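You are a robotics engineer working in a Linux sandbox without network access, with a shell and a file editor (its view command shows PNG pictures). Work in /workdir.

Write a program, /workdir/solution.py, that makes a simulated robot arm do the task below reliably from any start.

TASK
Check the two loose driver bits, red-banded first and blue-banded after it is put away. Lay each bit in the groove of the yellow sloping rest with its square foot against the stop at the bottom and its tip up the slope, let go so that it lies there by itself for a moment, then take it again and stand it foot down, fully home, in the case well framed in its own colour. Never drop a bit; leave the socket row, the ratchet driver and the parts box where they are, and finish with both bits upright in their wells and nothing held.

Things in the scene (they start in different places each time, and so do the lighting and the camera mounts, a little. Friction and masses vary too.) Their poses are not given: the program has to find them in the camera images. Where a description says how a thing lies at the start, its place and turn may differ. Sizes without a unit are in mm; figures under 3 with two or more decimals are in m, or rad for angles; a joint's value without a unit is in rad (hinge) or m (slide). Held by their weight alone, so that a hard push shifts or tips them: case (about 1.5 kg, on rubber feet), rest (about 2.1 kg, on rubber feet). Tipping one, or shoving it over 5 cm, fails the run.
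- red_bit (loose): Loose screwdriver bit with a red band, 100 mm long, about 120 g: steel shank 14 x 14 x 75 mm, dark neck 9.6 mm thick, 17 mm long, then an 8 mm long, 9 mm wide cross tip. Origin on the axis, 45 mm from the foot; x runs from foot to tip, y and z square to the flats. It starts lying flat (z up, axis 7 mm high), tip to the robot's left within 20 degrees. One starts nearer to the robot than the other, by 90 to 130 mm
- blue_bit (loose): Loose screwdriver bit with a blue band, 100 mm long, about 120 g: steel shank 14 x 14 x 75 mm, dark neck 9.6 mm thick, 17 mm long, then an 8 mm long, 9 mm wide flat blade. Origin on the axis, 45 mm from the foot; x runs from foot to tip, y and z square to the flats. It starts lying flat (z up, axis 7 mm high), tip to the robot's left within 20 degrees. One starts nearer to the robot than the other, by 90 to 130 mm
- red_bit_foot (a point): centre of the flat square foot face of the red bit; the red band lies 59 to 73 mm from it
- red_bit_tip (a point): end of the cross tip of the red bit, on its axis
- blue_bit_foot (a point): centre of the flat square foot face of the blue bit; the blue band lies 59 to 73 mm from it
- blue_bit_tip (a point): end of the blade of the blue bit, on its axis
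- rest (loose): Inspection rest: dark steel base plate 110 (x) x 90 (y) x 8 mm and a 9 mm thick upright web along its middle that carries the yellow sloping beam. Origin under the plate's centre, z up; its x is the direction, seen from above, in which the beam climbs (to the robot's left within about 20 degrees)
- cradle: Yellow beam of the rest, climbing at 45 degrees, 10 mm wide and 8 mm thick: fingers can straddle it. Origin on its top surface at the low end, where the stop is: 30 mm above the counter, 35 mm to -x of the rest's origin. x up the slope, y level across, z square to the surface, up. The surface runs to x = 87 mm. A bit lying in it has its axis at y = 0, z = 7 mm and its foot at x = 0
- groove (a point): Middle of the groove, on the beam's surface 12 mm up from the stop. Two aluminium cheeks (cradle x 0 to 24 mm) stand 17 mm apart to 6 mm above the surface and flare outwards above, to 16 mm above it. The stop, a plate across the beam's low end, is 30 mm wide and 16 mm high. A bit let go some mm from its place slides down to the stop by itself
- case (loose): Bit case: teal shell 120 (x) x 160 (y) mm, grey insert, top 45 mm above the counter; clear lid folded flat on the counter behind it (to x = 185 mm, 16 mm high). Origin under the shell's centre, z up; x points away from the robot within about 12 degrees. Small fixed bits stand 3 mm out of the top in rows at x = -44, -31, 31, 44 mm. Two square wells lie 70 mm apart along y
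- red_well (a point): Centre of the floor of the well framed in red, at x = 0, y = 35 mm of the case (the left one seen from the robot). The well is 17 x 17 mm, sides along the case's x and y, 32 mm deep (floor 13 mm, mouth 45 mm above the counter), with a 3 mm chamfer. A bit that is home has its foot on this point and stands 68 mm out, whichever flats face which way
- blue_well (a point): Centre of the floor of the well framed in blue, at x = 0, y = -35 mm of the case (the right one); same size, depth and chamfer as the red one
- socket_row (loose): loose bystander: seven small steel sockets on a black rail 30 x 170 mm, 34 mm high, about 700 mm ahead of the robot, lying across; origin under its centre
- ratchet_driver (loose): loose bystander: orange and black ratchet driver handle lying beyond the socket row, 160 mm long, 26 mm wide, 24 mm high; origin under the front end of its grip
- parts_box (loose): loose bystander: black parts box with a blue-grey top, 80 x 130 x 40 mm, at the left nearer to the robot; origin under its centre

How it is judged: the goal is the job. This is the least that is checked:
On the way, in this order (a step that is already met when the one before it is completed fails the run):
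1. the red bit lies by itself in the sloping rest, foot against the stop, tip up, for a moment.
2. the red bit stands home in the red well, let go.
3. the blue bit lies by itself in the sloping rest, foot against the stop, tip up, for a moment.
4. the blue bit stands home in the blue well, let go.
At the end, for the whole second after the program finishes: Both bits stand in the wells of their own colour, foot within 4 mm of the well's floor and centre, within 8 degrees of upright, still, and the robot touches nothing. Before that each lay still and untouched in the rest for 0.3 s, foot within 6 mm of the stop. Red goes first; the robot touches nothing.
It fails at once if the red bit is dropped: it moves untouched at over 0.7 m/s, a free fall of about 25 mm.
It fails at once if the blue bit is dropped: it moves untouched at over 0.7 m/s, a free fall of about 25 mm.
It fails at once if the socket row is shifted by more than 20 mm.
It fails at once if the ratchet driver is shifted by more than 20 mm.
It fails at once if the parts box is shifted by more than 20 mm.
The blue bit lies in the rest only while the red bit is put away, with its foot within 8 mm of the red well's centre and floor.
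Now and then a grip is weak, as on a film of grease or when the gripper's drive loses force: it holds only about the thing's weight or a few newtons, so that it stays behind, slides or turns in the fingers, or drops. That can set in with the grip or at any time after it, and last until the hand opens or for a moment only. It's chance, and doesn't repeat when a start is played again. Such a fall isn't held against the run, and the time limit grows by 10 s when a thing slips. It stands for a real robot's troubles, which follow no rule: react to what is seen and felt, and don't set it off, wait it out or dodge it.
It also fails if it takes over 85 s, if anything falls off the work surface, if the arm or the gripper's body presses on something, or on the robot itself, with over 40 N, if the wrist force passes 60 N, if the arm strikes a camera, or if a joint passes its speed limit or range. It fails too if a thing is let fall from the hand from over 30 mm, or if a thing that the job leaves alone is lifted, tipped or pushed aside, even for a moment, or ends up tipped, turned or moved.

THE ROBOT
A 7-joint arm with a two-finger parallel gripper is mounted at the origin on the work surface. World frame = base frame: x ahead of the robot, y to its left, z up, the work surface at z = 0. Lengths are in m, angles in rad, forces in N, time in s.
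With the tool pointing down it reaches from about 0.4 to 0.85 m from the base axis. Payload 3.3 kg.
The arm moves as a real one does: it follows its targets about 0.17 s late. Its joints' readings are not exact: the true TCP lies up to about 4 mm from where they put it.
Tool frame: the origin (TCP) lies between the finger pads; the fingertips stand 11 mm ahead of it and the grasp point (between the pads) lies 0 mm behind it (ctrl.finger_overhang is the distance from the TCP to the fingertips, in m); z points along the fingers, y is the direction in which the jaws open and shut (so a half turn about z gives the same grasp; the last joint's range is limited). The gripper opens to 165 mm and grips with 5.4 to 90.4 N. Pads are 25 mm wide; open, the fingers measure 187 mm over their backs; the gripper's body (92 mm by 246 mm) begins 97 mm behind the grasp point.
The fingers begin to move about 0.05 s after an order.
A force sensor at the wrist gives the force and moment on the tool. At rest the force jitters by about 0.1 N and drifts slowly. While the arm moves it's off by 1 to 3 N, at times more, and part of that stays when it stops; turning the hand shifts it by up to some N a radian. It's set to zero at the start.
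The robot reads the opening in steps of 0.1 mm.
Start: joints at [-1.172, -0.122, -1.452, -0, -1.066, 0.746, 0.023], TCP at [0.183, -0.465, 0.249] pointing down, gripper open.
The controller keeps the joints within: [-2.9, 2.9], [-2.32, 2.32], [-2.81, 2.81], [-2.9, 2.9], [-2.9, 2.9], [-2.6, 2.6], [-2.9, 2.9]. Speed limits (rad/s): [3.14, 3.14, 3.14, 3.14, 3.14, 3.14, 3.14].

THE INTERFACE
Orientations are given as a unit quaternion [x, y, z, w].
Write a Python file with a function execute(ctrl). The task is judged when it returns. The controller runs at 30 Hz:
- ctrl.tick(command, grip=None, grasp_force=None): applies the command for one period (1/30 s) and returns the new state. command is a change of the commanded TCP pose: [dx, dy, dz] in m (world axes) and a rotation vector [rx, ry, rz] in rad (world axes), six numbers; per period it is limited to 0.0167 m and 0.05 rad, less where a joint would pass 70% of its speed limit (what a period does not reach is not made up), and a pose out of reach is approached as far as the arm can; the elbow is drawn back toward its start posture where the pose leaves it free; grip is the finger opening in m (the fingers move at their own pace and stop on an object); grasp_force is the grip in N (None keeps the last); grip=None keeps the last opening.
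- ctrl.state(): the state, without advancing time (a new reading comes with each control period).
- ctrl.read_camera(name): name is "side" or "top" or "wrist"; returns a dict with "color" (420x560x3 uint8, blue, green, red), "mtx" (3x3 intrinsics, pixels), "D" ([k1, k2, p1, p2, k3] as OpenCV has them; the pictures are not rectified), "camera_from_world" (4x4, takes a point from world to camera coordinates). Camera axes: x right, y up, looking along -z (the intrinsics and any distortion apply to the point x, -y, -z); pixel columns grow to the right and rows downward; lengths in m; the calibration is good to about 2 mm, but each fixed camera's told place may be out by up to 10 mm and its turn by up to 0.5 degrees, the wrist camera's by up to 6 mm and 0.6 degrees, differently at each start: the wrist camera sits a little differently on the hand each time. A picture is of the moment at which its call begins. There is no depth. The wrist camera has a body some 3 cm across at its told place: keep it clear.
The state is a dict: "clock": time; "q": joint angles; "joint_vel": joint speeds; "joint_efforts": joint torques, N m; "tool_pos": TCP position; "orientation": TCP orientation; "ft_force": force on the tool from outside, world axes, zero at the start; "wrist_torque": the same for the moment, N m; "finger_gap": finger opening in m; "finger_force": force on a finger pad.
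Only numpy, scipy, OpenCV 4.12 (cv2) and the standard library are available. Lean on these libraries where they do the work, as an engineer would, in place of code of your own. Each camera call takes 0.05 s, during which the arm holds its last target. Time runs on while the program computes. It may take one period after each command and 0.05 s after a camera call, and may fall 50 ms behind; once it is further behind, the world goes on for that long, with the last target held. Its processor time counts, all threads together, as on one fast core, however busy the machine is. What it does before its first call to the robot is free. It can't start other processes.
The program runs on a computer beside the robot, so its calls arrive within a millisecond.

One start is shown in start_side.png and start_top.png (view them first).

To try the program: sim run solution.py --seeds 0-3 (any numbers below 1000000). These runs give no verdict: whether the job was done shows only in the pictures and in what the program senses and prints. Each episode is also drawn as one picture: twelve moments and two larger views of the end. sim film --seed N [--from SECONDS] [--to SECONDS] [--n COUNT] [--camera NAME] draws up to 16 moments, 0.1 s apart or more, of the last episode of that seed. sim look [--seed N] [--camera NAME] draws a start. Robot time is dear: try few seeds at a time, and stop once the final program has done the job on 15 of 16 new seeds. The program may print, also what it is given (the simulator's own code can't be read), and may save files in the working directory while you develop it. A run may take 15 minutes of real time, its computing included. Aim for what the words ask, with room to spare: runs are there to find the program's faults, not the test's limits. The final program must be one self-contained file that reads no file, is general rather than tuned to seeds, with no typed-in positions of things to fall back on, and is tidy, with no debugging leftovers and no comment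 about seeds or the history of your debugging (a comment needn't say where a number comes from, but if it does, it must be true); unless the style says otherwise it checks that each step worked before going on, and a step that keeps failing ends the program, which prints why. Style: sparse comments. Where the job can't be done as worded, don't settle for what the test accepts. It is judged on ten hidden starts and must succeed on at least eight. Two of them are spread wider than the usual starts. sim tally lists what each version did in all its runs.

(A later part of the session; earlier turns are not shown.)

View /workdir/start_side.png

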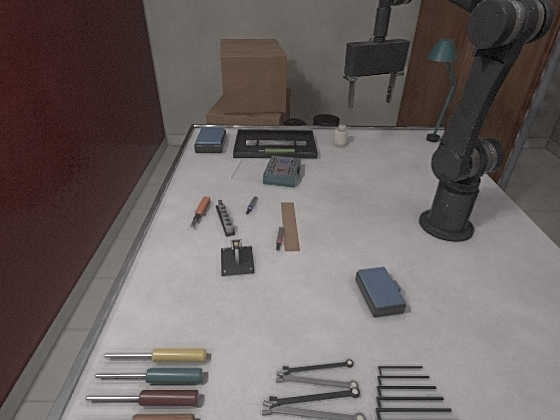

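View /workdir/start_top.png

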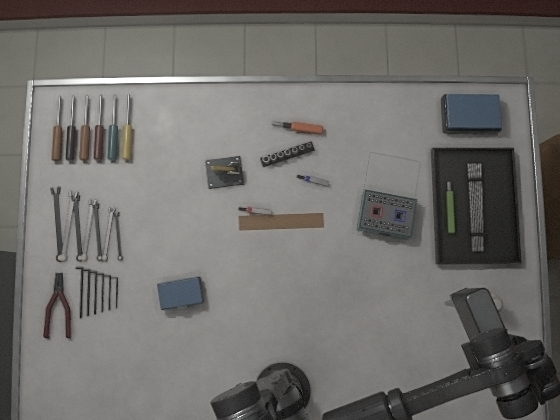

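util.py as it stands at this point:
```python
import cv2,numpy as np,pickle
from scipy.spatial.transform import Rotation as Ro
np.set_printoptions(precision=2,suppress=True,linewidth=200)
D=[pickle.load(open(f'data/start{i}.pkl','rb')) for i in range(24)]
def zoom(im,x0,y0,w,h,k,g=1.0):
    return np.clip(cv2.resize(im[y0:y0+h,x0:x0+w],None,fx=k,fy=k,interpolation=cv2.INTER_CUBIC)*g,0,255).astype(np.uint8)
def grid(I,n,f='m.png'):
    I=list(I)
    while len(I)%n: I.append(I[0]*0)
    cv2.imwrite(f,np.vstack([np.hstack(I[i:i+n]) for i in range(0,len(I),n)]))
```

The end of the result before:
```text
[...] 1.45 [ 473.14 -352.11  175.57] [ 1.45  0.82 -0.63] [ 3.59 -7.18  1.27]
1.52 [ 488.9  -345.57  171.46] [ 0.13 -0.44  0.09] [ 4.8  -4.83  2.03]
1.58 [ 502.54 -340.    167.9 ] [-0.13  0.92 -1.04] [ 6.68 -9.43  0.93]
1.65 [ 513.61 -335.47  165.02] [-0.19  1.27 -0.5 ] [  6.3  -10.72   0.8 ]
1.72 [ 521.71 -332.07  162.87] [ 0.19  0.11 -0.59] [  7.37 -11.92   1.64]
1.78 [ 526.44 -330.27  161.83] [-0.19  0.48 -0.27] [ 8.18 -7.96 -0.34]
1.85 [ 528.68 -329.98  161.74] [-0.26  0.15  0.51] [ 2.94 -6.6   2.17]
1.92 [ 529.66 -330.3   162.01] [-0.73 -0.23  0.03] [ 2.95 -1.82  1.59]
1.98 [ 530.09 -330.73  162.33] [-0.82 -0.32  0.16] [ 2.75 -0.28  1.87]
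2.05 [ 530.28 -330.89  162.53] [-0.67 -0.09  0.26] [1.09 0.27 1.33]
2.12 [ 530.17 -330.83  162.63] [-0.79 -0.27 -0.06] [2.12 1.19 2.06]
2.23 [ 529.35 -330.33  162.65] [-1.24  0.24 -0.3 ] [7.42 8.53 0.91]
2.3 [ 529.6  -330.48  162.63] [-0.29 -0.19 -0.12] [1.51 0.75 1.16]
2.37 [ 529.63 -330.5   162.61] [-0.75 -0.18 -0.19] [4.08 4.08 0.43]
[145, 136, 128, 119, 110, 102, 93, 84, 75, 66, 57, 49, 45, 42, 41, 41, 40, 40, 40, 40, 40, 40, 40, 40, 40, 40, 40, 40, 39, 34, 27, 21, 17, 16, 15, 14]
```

```bash
cd /workdir; cat > cal.py <<'E'
from util import *
from scipy.optimize import least_squares
from scipy.ndimage import map_coordinates as mc
K=D[0]['wrist']['mtx'];dist=np.array(D[0]['wrist']['D'],float)
s=D[0]['state'];T=np.eye(4);T[:3,:3]=Ro.from_quat(s['orientation']).as_matrix();T[:3,3]=s['tool_pos']
X=np.linalg.inv(T)@np.linalg.inv(D[0]['wrist']['camera_from_world'])@np.diag([1,-1,-1,1.])
X[:3,3]*=1e3
def proj(P,m):
    R=Ro.from_rotvec(np.radians(m[3:])).as_matrix()@X[:3,:3]
    c=(np.atleast_2d(P)-X[:3,3]-m[:3])@R; n=c[:,:2]/c[:,2:]
    n=n*(1+dist[0]*(n**2).sum(1,keepdims=True)); return n*K[0,0]+K[:2,2]
G=[cv2.cvtColor(d['wrist']['color'],cv2.COLOR_BGR2GRAY).astype(np.float32) for d in D]
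H0=np.array([[142,203],[224,203],[137,287],[223,288]])
def holes(g):
    b=cv2.GaussianBlur(g,(0,0),2.5); best=None
    sc=sum(b[y-40:y+25,x-45:x+25] for x,y in H0); dy,dx=np.unravel_index(sc.argmin(),sc.shape)
    out=[]
    for x,y in H0+[dx-45,dy-40]:
        w=b[y-7:y+8,x-7:x+8];j,i=np.unravel_index(w.argmin(),w.shape);c=np.array([x+i-7,y+j-7.])
        for _ in range(4):
            yy,xx=np.mgrid[int(c[1])-8:int(c[1])+10,int(c[0])-8:int(c[0])+10];v=g[yy,xx];r=np.hypot(xx-c[0],yy-c[1])
            hi=np.median(v[(r>6.5)&(r<8.5)]);w=np.clip((.6*hi-v)/(.25*hi),0,1)*(r<6.5);c=np.array([(w*xx).sum(),(w*yy).sum()])/w.sum()
        out.append(c)
    return np.array(out)
H=[holes(g) for g in G]
g2=82.65
# geometry: tip_y, far_x, far_y, fin_x, fin_y, fin_z, body_x, body_z, holes(4x3)
def edges(p):
    E=[]
    for s in(1,-1):
        E+=[([-8,s*(g2+p[0]),11],[9,s*(g2+p[0]),11],[0,-s,0]),([p[1],s*(g2+p[2]),7],[p[1],s*(g2+p[2]),-22],[1,0,0]),
            ([p[3],s*(g2+p[4]),8],[p[3],s*(g2+p[4]),-25 if s>0 else -60],[0,s,0]),([p[3],s*(g2+4),p[5]],[p[3],s*(g2+8),p[5]],[0,0,1])]
    E+=[([p[6],-22,p[7]],[p[6],-42,p[7]],[0,0,1])]
    return [np.array(e,float) for e in E]
N=[10,12,12,4]*2+[12]
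def samples(p):
    P=[];Tn=[];O=[]
    for (a,b,o),n in zip(edges(p),N):
        P+=list(np.linspace(a,b,n));Tn+=[(b-a)/np.linalg.norm(b-a)]*n;O+=[o]*n
    return np.array(P),np.array(Tn),np.array(O)
def measure(g,p,m,rng):
    P,Tn,O=samples(p);u=proj(P,m);t=proj(P+Tn,m)-u;n=t[:,::-1]*[1,-1];n/=np.linalg.norm(n,axis=1)[:,None];n*=np.sign(((proj(P+O,m)-u)*n).sum(1))[:,None]
    k=np.arange(-rng,rng+.01,.25);q=u[:,None]+n[:,None]*k[:,None]
    gb=cv2.GaussianBlur(g,(0,0),.7);f=lambda q:mc(gb,[q[...,1],q[...,0]],order=1,mode='nearest')
    d=f(q+n[:,None]*.75)-f(q-n[:,None]*.75);i=d.argmax(1)
    return u+n*k[i][:,None],n,d.max(1)>8
def back(u,z):
    n=cv2.undistortPoints(u.reshape(-1,1,2),K,dist).reshape(-1,2);r=np.c_[n,np.ones(len(n))]@X[:3,:3].T
    return X[:3,3]+r*((z-X[2,3])/r[:,2:])
p=np.r_[0,12.5,1,-12.5,10,11,-46,-97,back(np.mean(H,0),-120).ravel()];p0=p.copy()
M=np.zeros((24,6))
for i in range(24): M[i]=least_squares(lambda m:np.r_[(proj(p[8:].reshape(4,3),m)-H[i]).ravel(),m/[2,2,2,.1,.1,.1]*.3],M[i]).x
for rng in (12,8,5,3,2,2):
    Ms=[measure(G[i],p,M[i],rng) for i in range(24)]
    def res(x):
        p=x[:20];M=x[20:].reshape(24,6);P=samples(p)[0];r=[(p-p0)/np.r_[.3,1,1,1,3,1,10,10,np.ones(12)*50],[(p[1]+p[3])/.3]]
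        for i in range(24):
            u,n,ok=Ms[i];r+=[((proj(P,M[i])-u)*n).sum(1)*ok/.5,(proj(p[8:].reshape(4,3),M[i])-H[i]).ravel()/.3,M[i]/[3,3,3,.3,.3,.3]]
        return np.concatenate(r)
    s=least_squares(res,np.r_[p,M.ravel()],loss='soft_l1',max_nfev=25);p=s.x[:20];M=s.x[20:].reshape(24,6)
    print(rng,s.cost,p)
print(M,M.mean(0),M.std(0))
r=s.fun[21:].reshape(24,-1);print(r.mean(0)*.5,r.std(0)*.5)
I=[]
for i in (0,1,4,7):
    im=zoom(D[i]['wrist']['color'],0,140,560,210,3,1.3)
    for u in proj(np.r_[samples(p)[0],p[8:].reshape(4,3)],M[i]): cv2.circle(im,tuple(np.round((u+.5-[0,140])*3-.5).astype(int)),1,(0,0,255),-1)
    I.append(im)
grid(I,1);pickle.dump((p,M),open('data/cal.pkl','wb'))
E
time python3 cal.py
```

View /workdir/m.png

```text
12 2444.993870575781 [   0.99   12.08    1.19  -12.16   10.74   12.06  -46.    -97.    -56.48    8.32 -121.09  -56.42   -7.27 -120.85  -42.12    8.37 -127.26  -41.93   -7.2  -126.92]
8 1485.3613570044122 [   0.99   12.09    1.45  -12.16   11.27   12.73  -46.    -97.    -56.62    8.17 -120.65  -56.55   -7.53 -120.36  -42.18    8.21 -126.88  -41.94   -7.45 -126.43]
5 1162.5298091367874 [   1.01   12.08    1.38  -12.14   11.25   12.56  -46.    -97.    -56.66    8.17 -120.74  -56.58   -7.5  -120.39  -42.24    8.21 -126.97  -41.97   -7.41 -126.45]
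3 781.2862377686816 [   1.01   12.14    1.46  -12.2    11.25   12.65  -46.    -97.    -56.83    7.92 -121.45  -56.77   -7.62 -121.23  -42.55    7.95 -127.64  -42.32   -7.54 -127.2 ]
2 605.4330430861617 [   1.02   12.12    1.35  -12.18   11.18   12.45  -46.    -97.    -56.79    7.92 -121.48  -56.73   -7.61 -121.23  -42.51    7.95 -127.66  -42.26   -7.53 -127.18]
2 590.5946379604699 [   1.02   12.14    1.38  -12.2    11.16   12.42  -46.    -97.    -56.82    7.87 -121.66  -56.77   -7.63 -121.43  -42.58    7.9  -127.81  -42.34   -7.54 -127.35]
[[-1.24  3.82  0.84  0.65 -0.8   0.08]
 [-0.27 -2.58 -0.09  0.42 -0.83  0.06]
 [-2.54  1.62 -1.78 -0.07 -0.69 -0.37]
 [ 2.34  1.92  1.83  0.47 -0.83 -0.08]
 [ 3.41  1.11 -5.41  0.31 -0.78  0.2 ]
 [ 5.73  2.76 -2.75  0.16 -0.54 -0.37]
 [ 1.73  3.21  3.44  0.39 -0.86  0.04]
 [ 2.23 -1.17  0.34  0.1  -1.    0.24]
 [ 0.39 -0.72  0.39  0.06 -0.76 -0.46]
 [ 0.91  3.26  1.28  0.08 -0.33 -0.12]
 [-1.39 -1.98 -3.78  0.52 -0.71  0.03]
 [-2.59  1.78 -3.22 -0.27 -0.8  -0.18]
 [ 3.65  1.56  3.07  0.5  -0.76 -0.29]
 [ 0.72  3.52  2.24 -0.1  -0.33 -0.2 ]
 [-1.06  3.19  0.27  0.45 -0.58 -0.15]
 [ 2.73 -3.54  2.14  0.37 -0.96 -0.27]
 [-1.24  0.44  1.8   0.17 -0.86 -0.31]
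 [ 4.79  0.1   3.4   0.03 -0.59 -0.45]
 [-1.72  2.42  3.13  0.23 -0.73 -0.41]
 [-0.6  -1.29 -0.59  0.28 -0.29 -0.53]
 [ 3.87  1.88 -0.12  0.85 -2.06  1.33]
 [ 3.35  0.42  0.99 -0.13 -0.58 -0.03]
 [-0.82  1.23 -2.55  0.09 -0.42  0.21]
 [ 0.91  1.51  3.83  0.02 -1.01 -0.31]] [ 0.97  1.02  0.36  0.23 -0.75 -0.1 ] [2.34 1.98 2.46 0.26 0.34 0.37]
[-0.26  0.19  0.03 -0.26  0.09 -0.01 -0.21  0.16  0.14 -0.12  0.09 -0.01  0.12  0.04  0.02  0.04 -0.03 -0.02 -0.02 -0.14 -0.1  -0.1   0.1   0.03  0.1   0.07  0.06  0.05  0.   -0.01  0.   -0.06 -0.11
 -0.11  1.44 -0.23 -0.21 -0.22 -0.23  0.04  0.34 -0.23  0.04  0.31 -0.3   0.01  0.31 -0.29  0.08  0.22  0.51  0.09  0.16  0.41 -0.05  0.14 -0.17 -0.09 -0.08 -0.45  0.26  0.17  0.16  0.09  0.06  0.01
  0.04 -0.02 -0.05 -0.09 -0.18 -0.29  1.38 -0.19 -0.16 -0.18  0.    0.    0.    0.    0.    0.    0.    0.    0.    0.    0.    0.    0.01  0.06 -0.26  0.12  0.14  0.05  0.76 -0.06  0.16  0.17  0.06
  0.39 -1.26 -0.16] [0.41 0.48 0.44 0.4  0.46 0.37 0.32 0.21 0.3  0.38 0.45 0.43 0.12 0.12 0.22 0.43 0.15 0.13 0.13 0.12 0.14 0.14 0.15 0.14 0.11 0.15 0.13 0.1  0.09 0.08 0.25 0.16 0.2  0.24 0.37 0.59 0.26 0.29 0.24
 0.19 0.16 0.18 0.2  0.18 0.21 0.12 0.16 0.21 0.23 0.17 0.7  0.17 0.26 0.83 0.16 0.27 0.48 0.17 0.6  0.53 0.29 0.33 0.25 0.23 0.18 0.12 0.14 0.19 0.23 0.23 0.37 0.38 0.7  0.36 0.32 0.31 0.   0.
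 0.   0.   0.   0.   0.   0.   0.   0.   0.   0.   0.84 0.6  0.99 0.98 1.   0.45 2.93 0.73 0.39 0.33 0.41 0.44 0.56 0.62]

real	0m31.118s
user	0m48.548s
sys	0m1.448s
```

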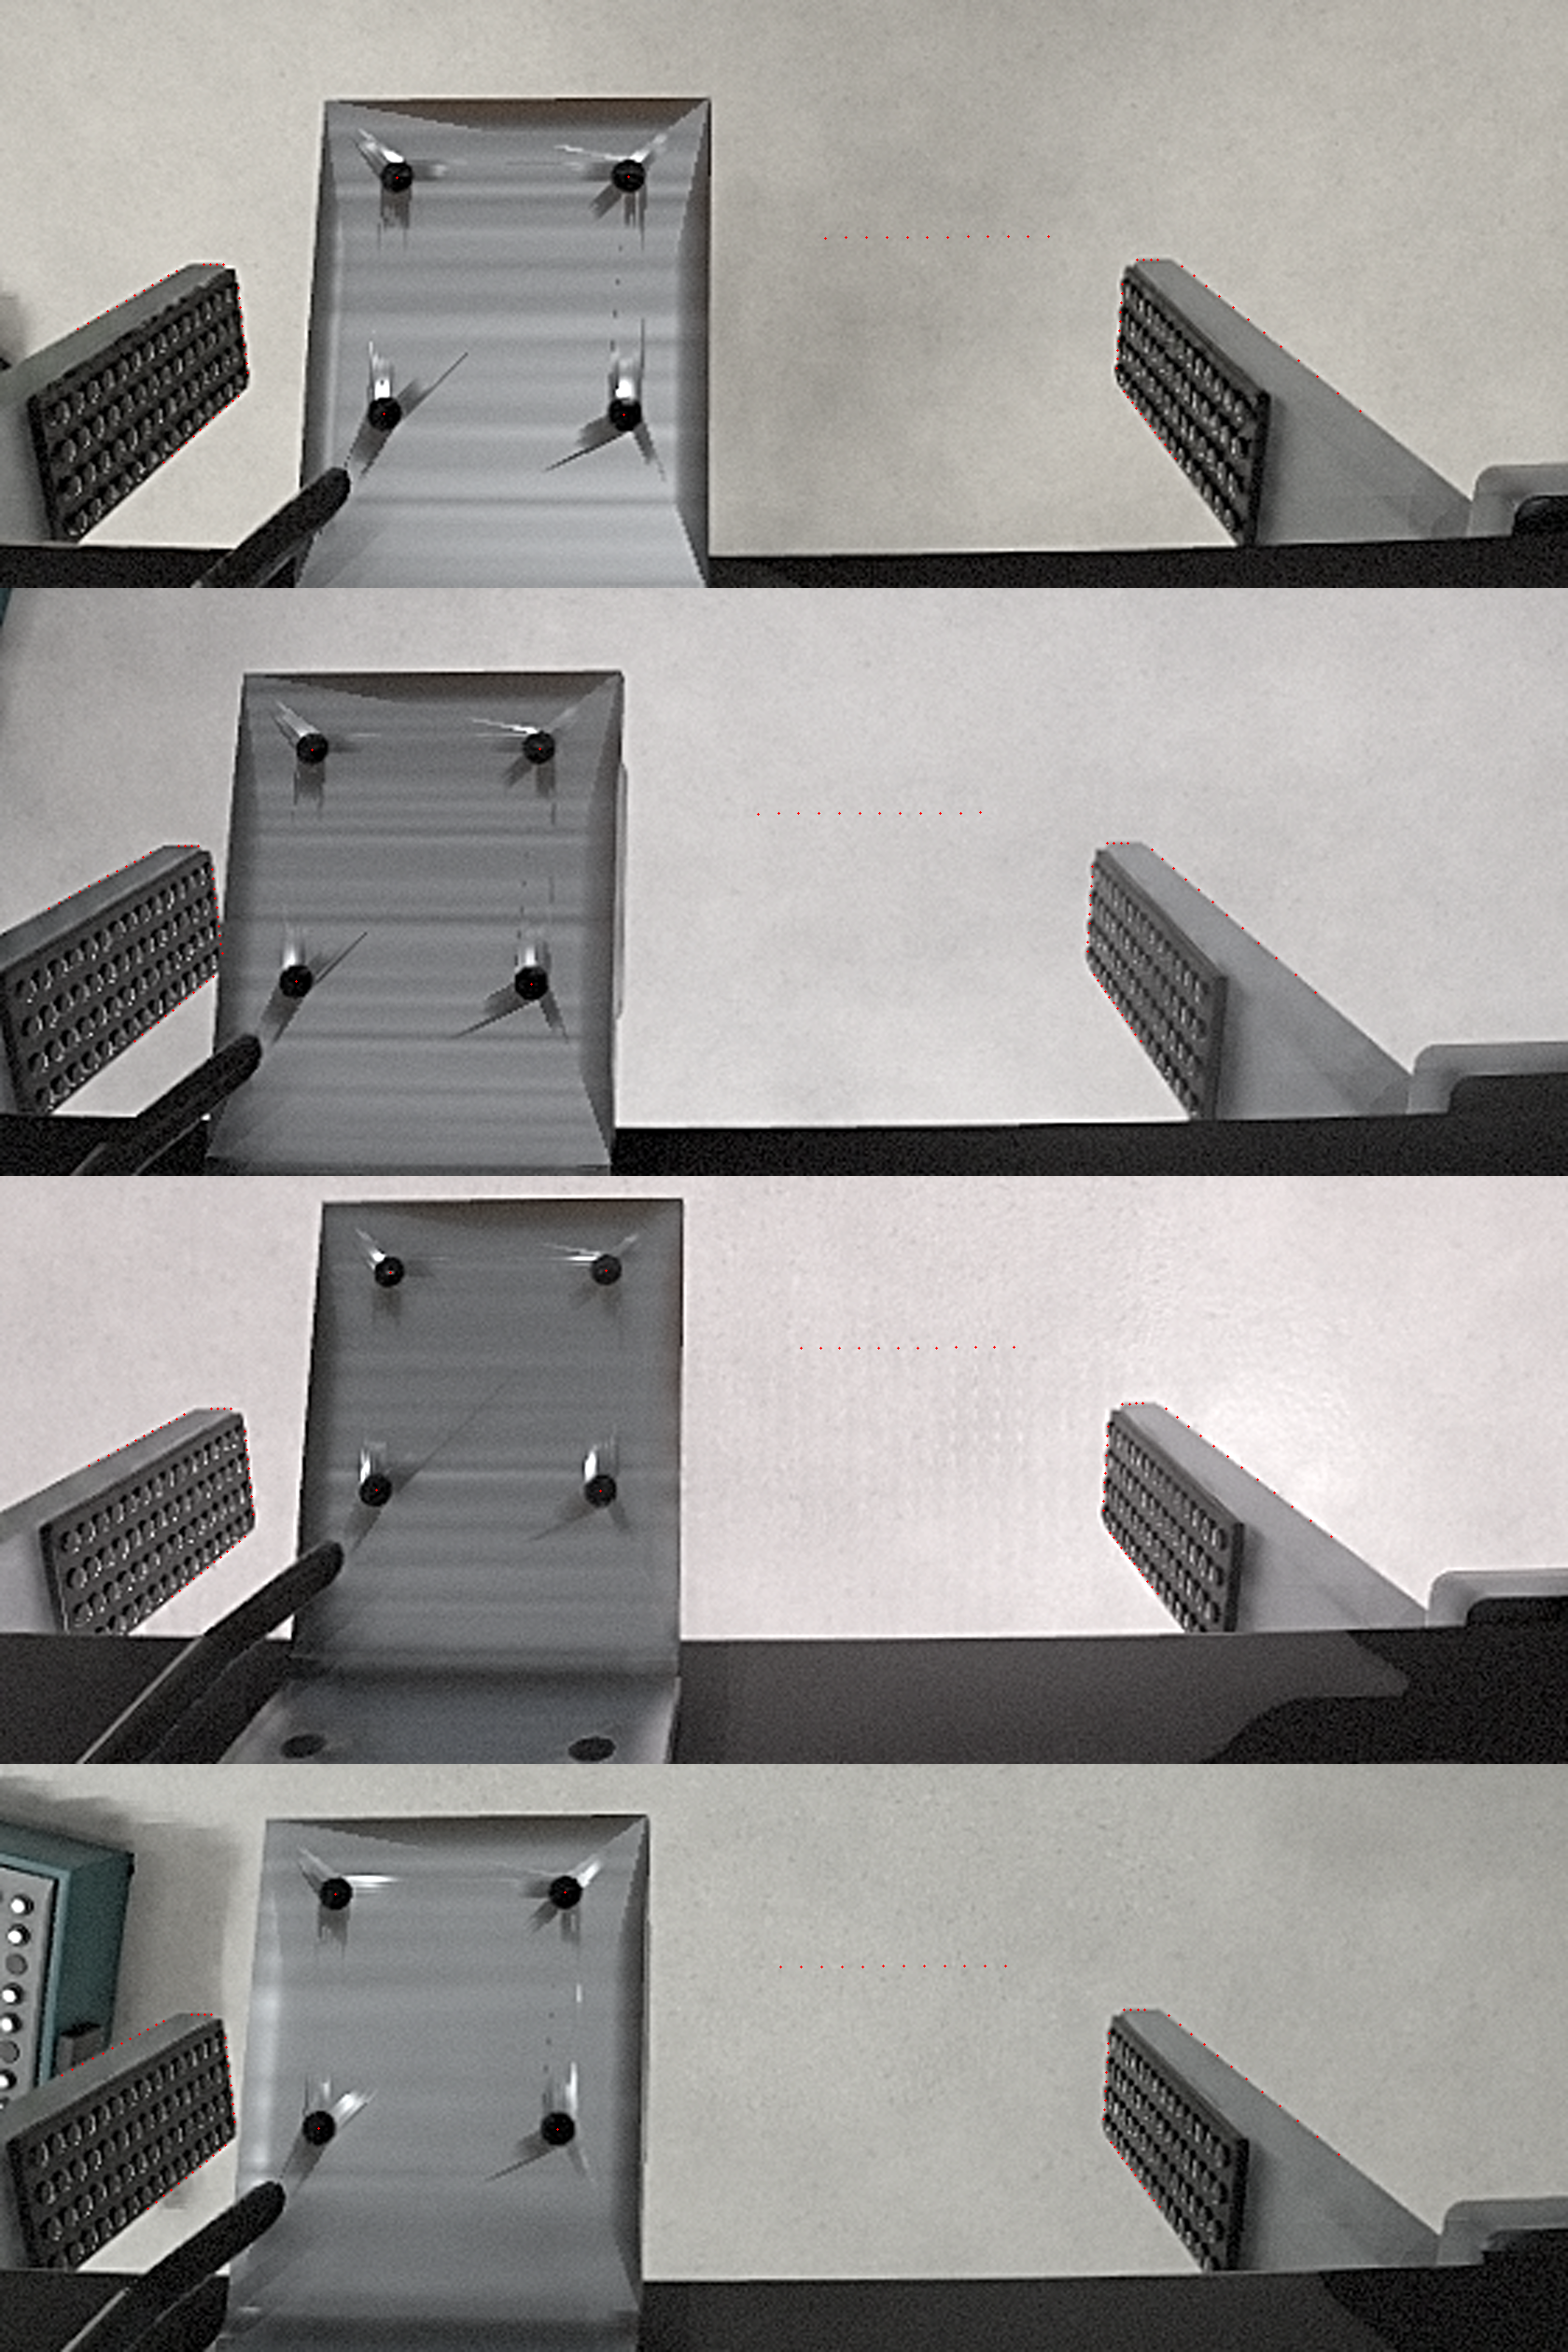

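```bash
cd /workdir; python3 -c "
from util import *
grid([zoom(D[i]['wrist']['color'],0,120,300,240,1.5) for i in range(12,24)],4)"
```

View /workdir/m.png

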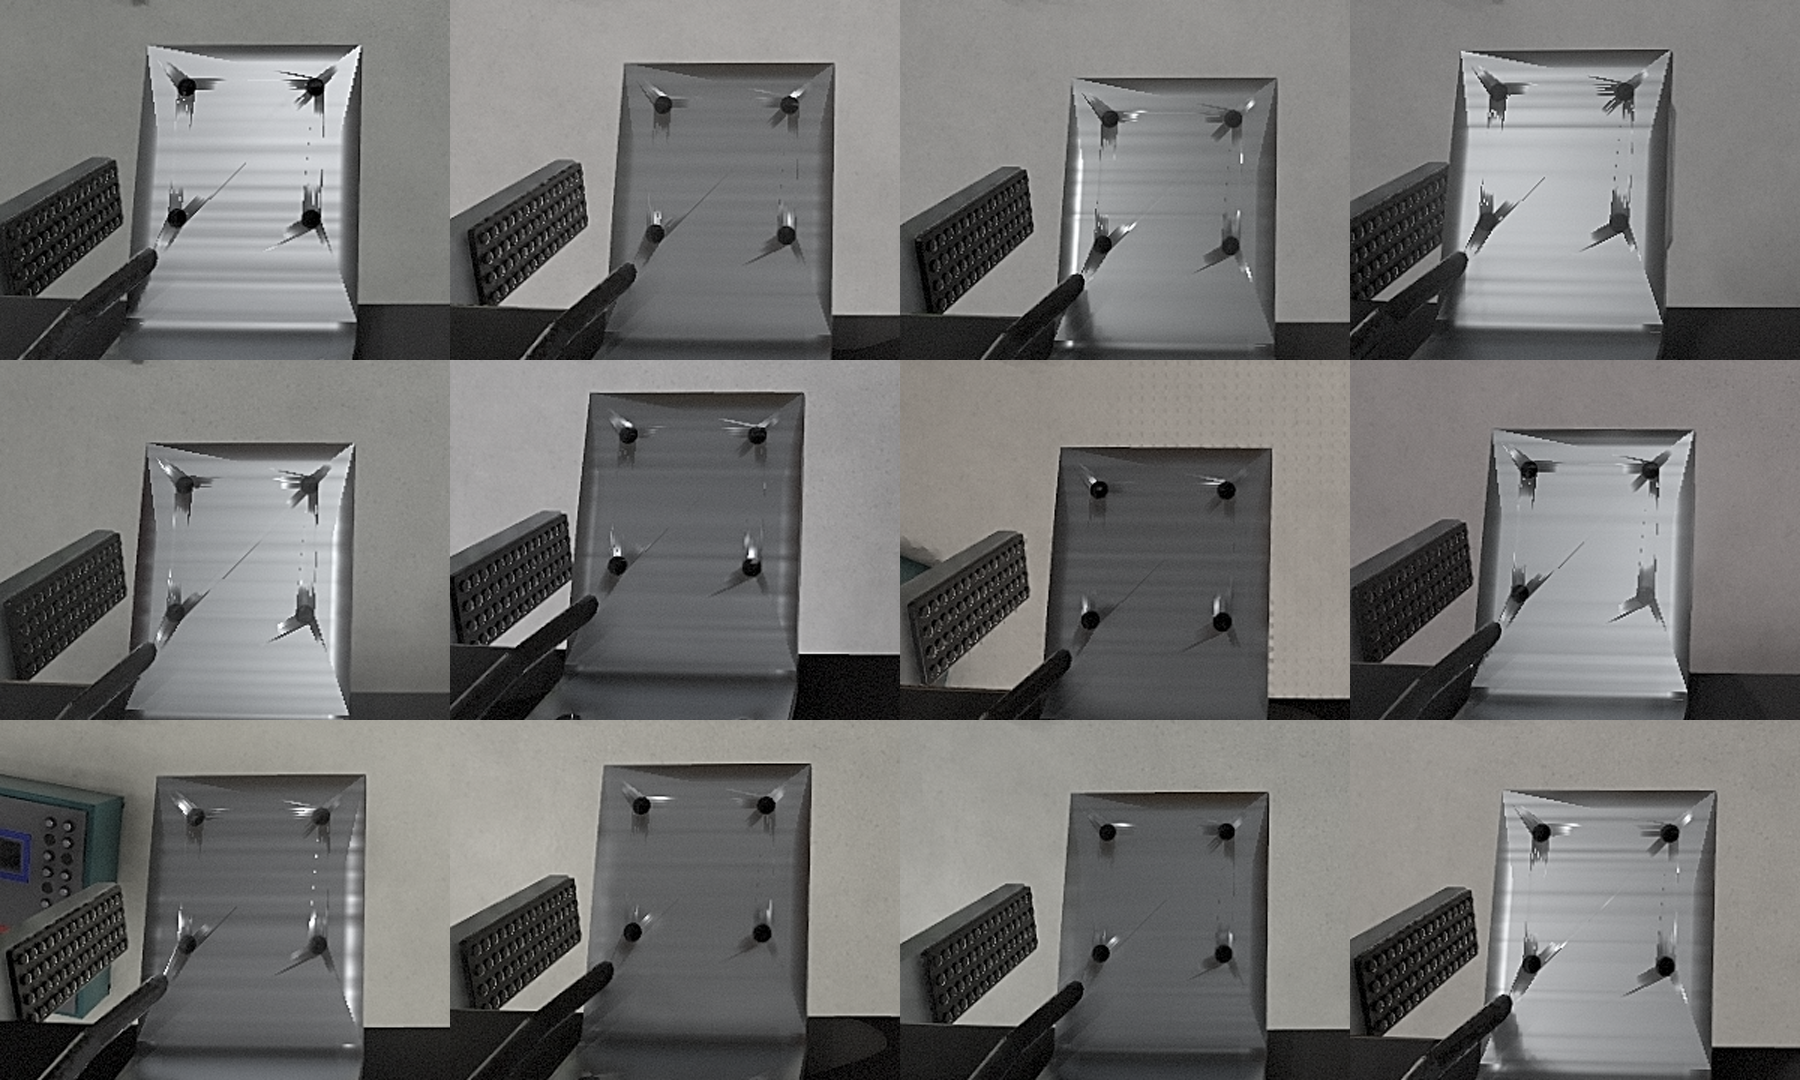

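```bash
cd /workdir; python3 - <<'E'
s=open('cal.py').read()
a=s.index("    E+=[([p[6]");b=s.index("def samples")
s=s[:a]+'''    E+=[([p[6],-22,p[7]],[p[6],-42,p[7]],[0,0,1])]
    d=np.array([1,0,p[12]])
    E+=[([p[8],p[10]-1,p[9]],[p[8],p[11]+1,p[9]],[-1,0,0]),([p[8],p[10],p[9]]+d*1,[p[8],p[10],p[9]]+d*9,[0,1,0]),([p[8],p[11],p[9]]+d*1,[p[8],p[11],p[9]]+d*4.5,[0,-1,0])]
    return [np.array(e,float) for e in E]
N=[10,12,12,4]*2+[12,12,8,6]
'''+s[b:]
a=s.index("p=np.r_[0,12.5");b=s.index("I=[]")
s=s[:a]+'''_,M=pickle.load(open('data/cal.pkl','rb'));M[20,3:]=[.3,-.8,0]
def bk(u,z,m):
    R=Ro.from_rotvec(np.radians(m[3:])).as_matrix()@X[:3,:3];n=cv2.undistortPoints(np.array(u,float).reshape(-1,1,2),K,dist).reshape(-1,2);r=np.c_[n,np.ones(len(n))]@R.T
    o=X[:3,3]+m[:3];return o+r*((z-o[2])/r[:,2:])
c=bk([[116,176.5],[253.5,175.5]],-119.3,M[0]);bd=bk([[330,337]],-130,M[0]);print(c,bd)
p=np.r_[1,12.14,1.38,-12.2,11.16,12.4,bd[0,0],-130,c[:,0].mean(),-119.3,c[0,1],c[1,1],-.42];p0=p.copy();n=len(p)
for rng in (8,5,3,2,2):
    Ms=[measure(G[i],p,M[i],rng) for i in range(24)]
    def res(x):
        p=x[:n];M=x[n:].reshape(24,6);P=samples(p)[0];r=[(p-p0)/np.r_[.3,1,1,1,3,1,30,30,30,30,30,30,.2],[(p[1]+p[3])/.3]]
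        for i in range(24):
            u,nn,ok=Ms[i];r+=[((proj(P,M[i])-u)*nn).sum(1)*ok/.5,M[i]/[3,3,3,.3,.3,.3]]
        return np.concatenate(r)
    s=least_squares(res,np.r_[p,M.ravel()],loss='soft_l1',max_nfev=25);p=s.x[:n];M=s.x[n:].reshape(24,6)
    print(rng,s.cost,p)
print(M,M.mean(0),M.std(0))
r=s.fun[n+1:].reshape(24,-1);print(r.mean(0)*.5,r.std(0)*.5)
'''+s[b:].replace("np.r_[samples(p)[0],p[8:].reshape(4,3)]","samples(p)[0]").replace('cal.pkl','cal2.pkl').replace('(0,1,4,7)','(15,20)')
open('cal2.py','w').write(s)
E
python3 cal2.py
```

View /workdir/m.png

```text
[[ -61.53   13.2  -119.3 ]
 [ -61.53  -13.08 -119.3 ]] [[ -33.78  -26.85 -130.  ]]
8 1098.5638557252282 [   1.2    12.2     1.57  -12.27   11.2    11.84  -25.53 -116.35  -61.51 -117.69   14.06  -13.1    -0.43]
5 836.3639278361632 [   1.21   12.19    1.53  -12.25   11.2    11.95  -25.34 -116.02  -61.47 -117.42   14.23  -13.04   -0.43]
3 649.4438667609929 [   1.19   12.19    1.6   -12.26   11.31   12.38  -25.74 -116.53  -61.62 -117.91   14.05  -13.04   -0.43]
2 528.6338381794071 [   1.19   12.18    1.6   -12.24   11.37   12.53  -25.53 -116.11  -61.62 -117.75   14.11  -13.03   -0.43]
2 528.3349595894567 [   1.2    12.17    1.55  -12.23   11.32   12.35  -25.83 -116.7   -61.65 -118.21   13.92  -13.07   -0.43]
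[[-1.34  3.84  0.23  0.67 -0.81  0.08]
 [-0.35 -2.7  -0.54  0.4  -0.84  0.06]
 [-2.64  1.59 -2.29 -0.07 -0.7  -0.38]
 [ 2.26  1.82  1.27  0.45 -0.85 -0.07]
 [ 3.47  1.   -5.99  0.28 -0.84  0.19]
 [ 5.88  2.74 -3.46  0.17 -0.63 -0.37]
 [ 1.62  3.08  2.92  0.37 -0.87  0.05]
 [ 2.21 -1.17 -0.1   0.11 -1.03  0.24]
 [ 0.42 -1.17 -0.03 -0.02 -0.79 -0.41]
 [ 0.83  3.12  0.73  0.06 -0.35 -0.11]
 [-1.45 -2.05 -4.27  0.52 -0.73  0.04]
 [-2.62  1.65 -3.68 -0.29 -0.82 -0.18]
 [ 3.59  1.47  2.63  0.48 -0.78 -0.28]
 [ 0.66  3.4   1.67 -0.12 -0.36 -0.2 ]
 [-1.13  3.04 -0.27  0.43 -0.61 -0.14]
 [ 3.51 -3.82  1.89  0.34 -1.22 -0.25]
 [-1.18 -0.13  1.58  0.06 -0.9  -0.24]
 [ 4.9   0.    2.85  0.02 -0.66 -0.45]
 [-1.91  2.33  2.64  0.22 -0.71 -0.42]
 [-0.62 -1.22 -0.78  0.29 -0.33 -0.56]
 [ 2.54  1.75  0.87  0.43 -0.99 -0.04]
 [ 3.33  0.37  0.49 -0.13 -0.61 -0.04]
 [-0.86  1.25 -3.02  0.09 -0.46  0.18]
 [ 0.84  1.45  3.35  0.02 -1.02 -0.3 ]] [ 0.91  0.9  -0.06  0.2  -0.75 -0.15] [2.36 2.01 2.49 0.24 0.22 0.22]
[-0.23  0.15  0.05 -0.24  0.09 -0.02 -0.23  0.19  0.04 -0.14  0.11  0.07  0.12  0.14 -0.12  0.09  0.01 -0.06  0.01 -0.07 -0.16 -0.05  0.07  0.08  0.07  0.07  0.05 -0.03  0.02  0.02 -0.02 -0.14 -0.13
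 -0.1   1.54 -0.02 -0.23 -0.28 -0.26  0.05  0.34 -0.27  0.05  0.31 -0.28 -0.    0.29 -0.27  0.13  0.25  0.51  0.05  0.1   0.43 -0.04  0.14 -0.19 -0.13 -0.1  -0.45  0.24  0.19  0.22  0.14  0.09  0.02
  0.05 -0.01 -0.07 -0.16 -0.23 -0.29  1.84 -0.17 -0.15 -0.16 -0.08 -0.03 -0.   -0.    0.02  0.02 -0.02  0.03  0.02 -0.03 -0.    0.07 -0.3   0.1   0.06  0.05  0.07  0.04  0.02 -0.08 -0.05 -0.02 -0.
 -0.02 -0.16  0.03  0.04  0.06 -0.02  0.07 -0.08 -0.01 -0.02  0.03  0.03 -0.01 -0.05 -0.05  0.15  0.15 -0.01  0.33 -1.24 -0.25] [0.41 0.49 0.45 0.39 0.46 0.43 0.38 0.26 0.16 0.36 0.47 0.59 0.12 0.36 0.43 0.15 0.15 0.13 0.13 0.46 0.13 0.41 0.13 0.15 0.11 0.15 0.13 0.43 0.12 0.12 0.2  0.32 0.12 0.14 0.21 0.65 0.17 0.2  0.25
 0.17 0.17 0.19 0.23 0.18 0.17 0.1  0.15 0.26 0.16 0.17 0.67 0.16 0.23 0.83 0.15 0.27 0.49 0.14 0.54 0.53 0.1  0.15 0.16 0.2  0.16 0.12 0.16 0.15 0.12 0.15 0.15 0.17 0.43 0.14 0.17 0.17 0.18 0.16
 0.11 0.12 0.11 0.12 0.12 0.11 0.12 0.13 0.16 0.15 0.42 0.17 0.16 0.19 0.13 0.13 0.12 0.15 0.13 0.11 0.14 0.15 0.34 0.15 0.17 0.2  0.16 0.18 0.17 0.17 0.24 0.23 0.2  0.15 0.19 0.21 0.39 0.34 0.41
 0.4  0.36 0.36]
```

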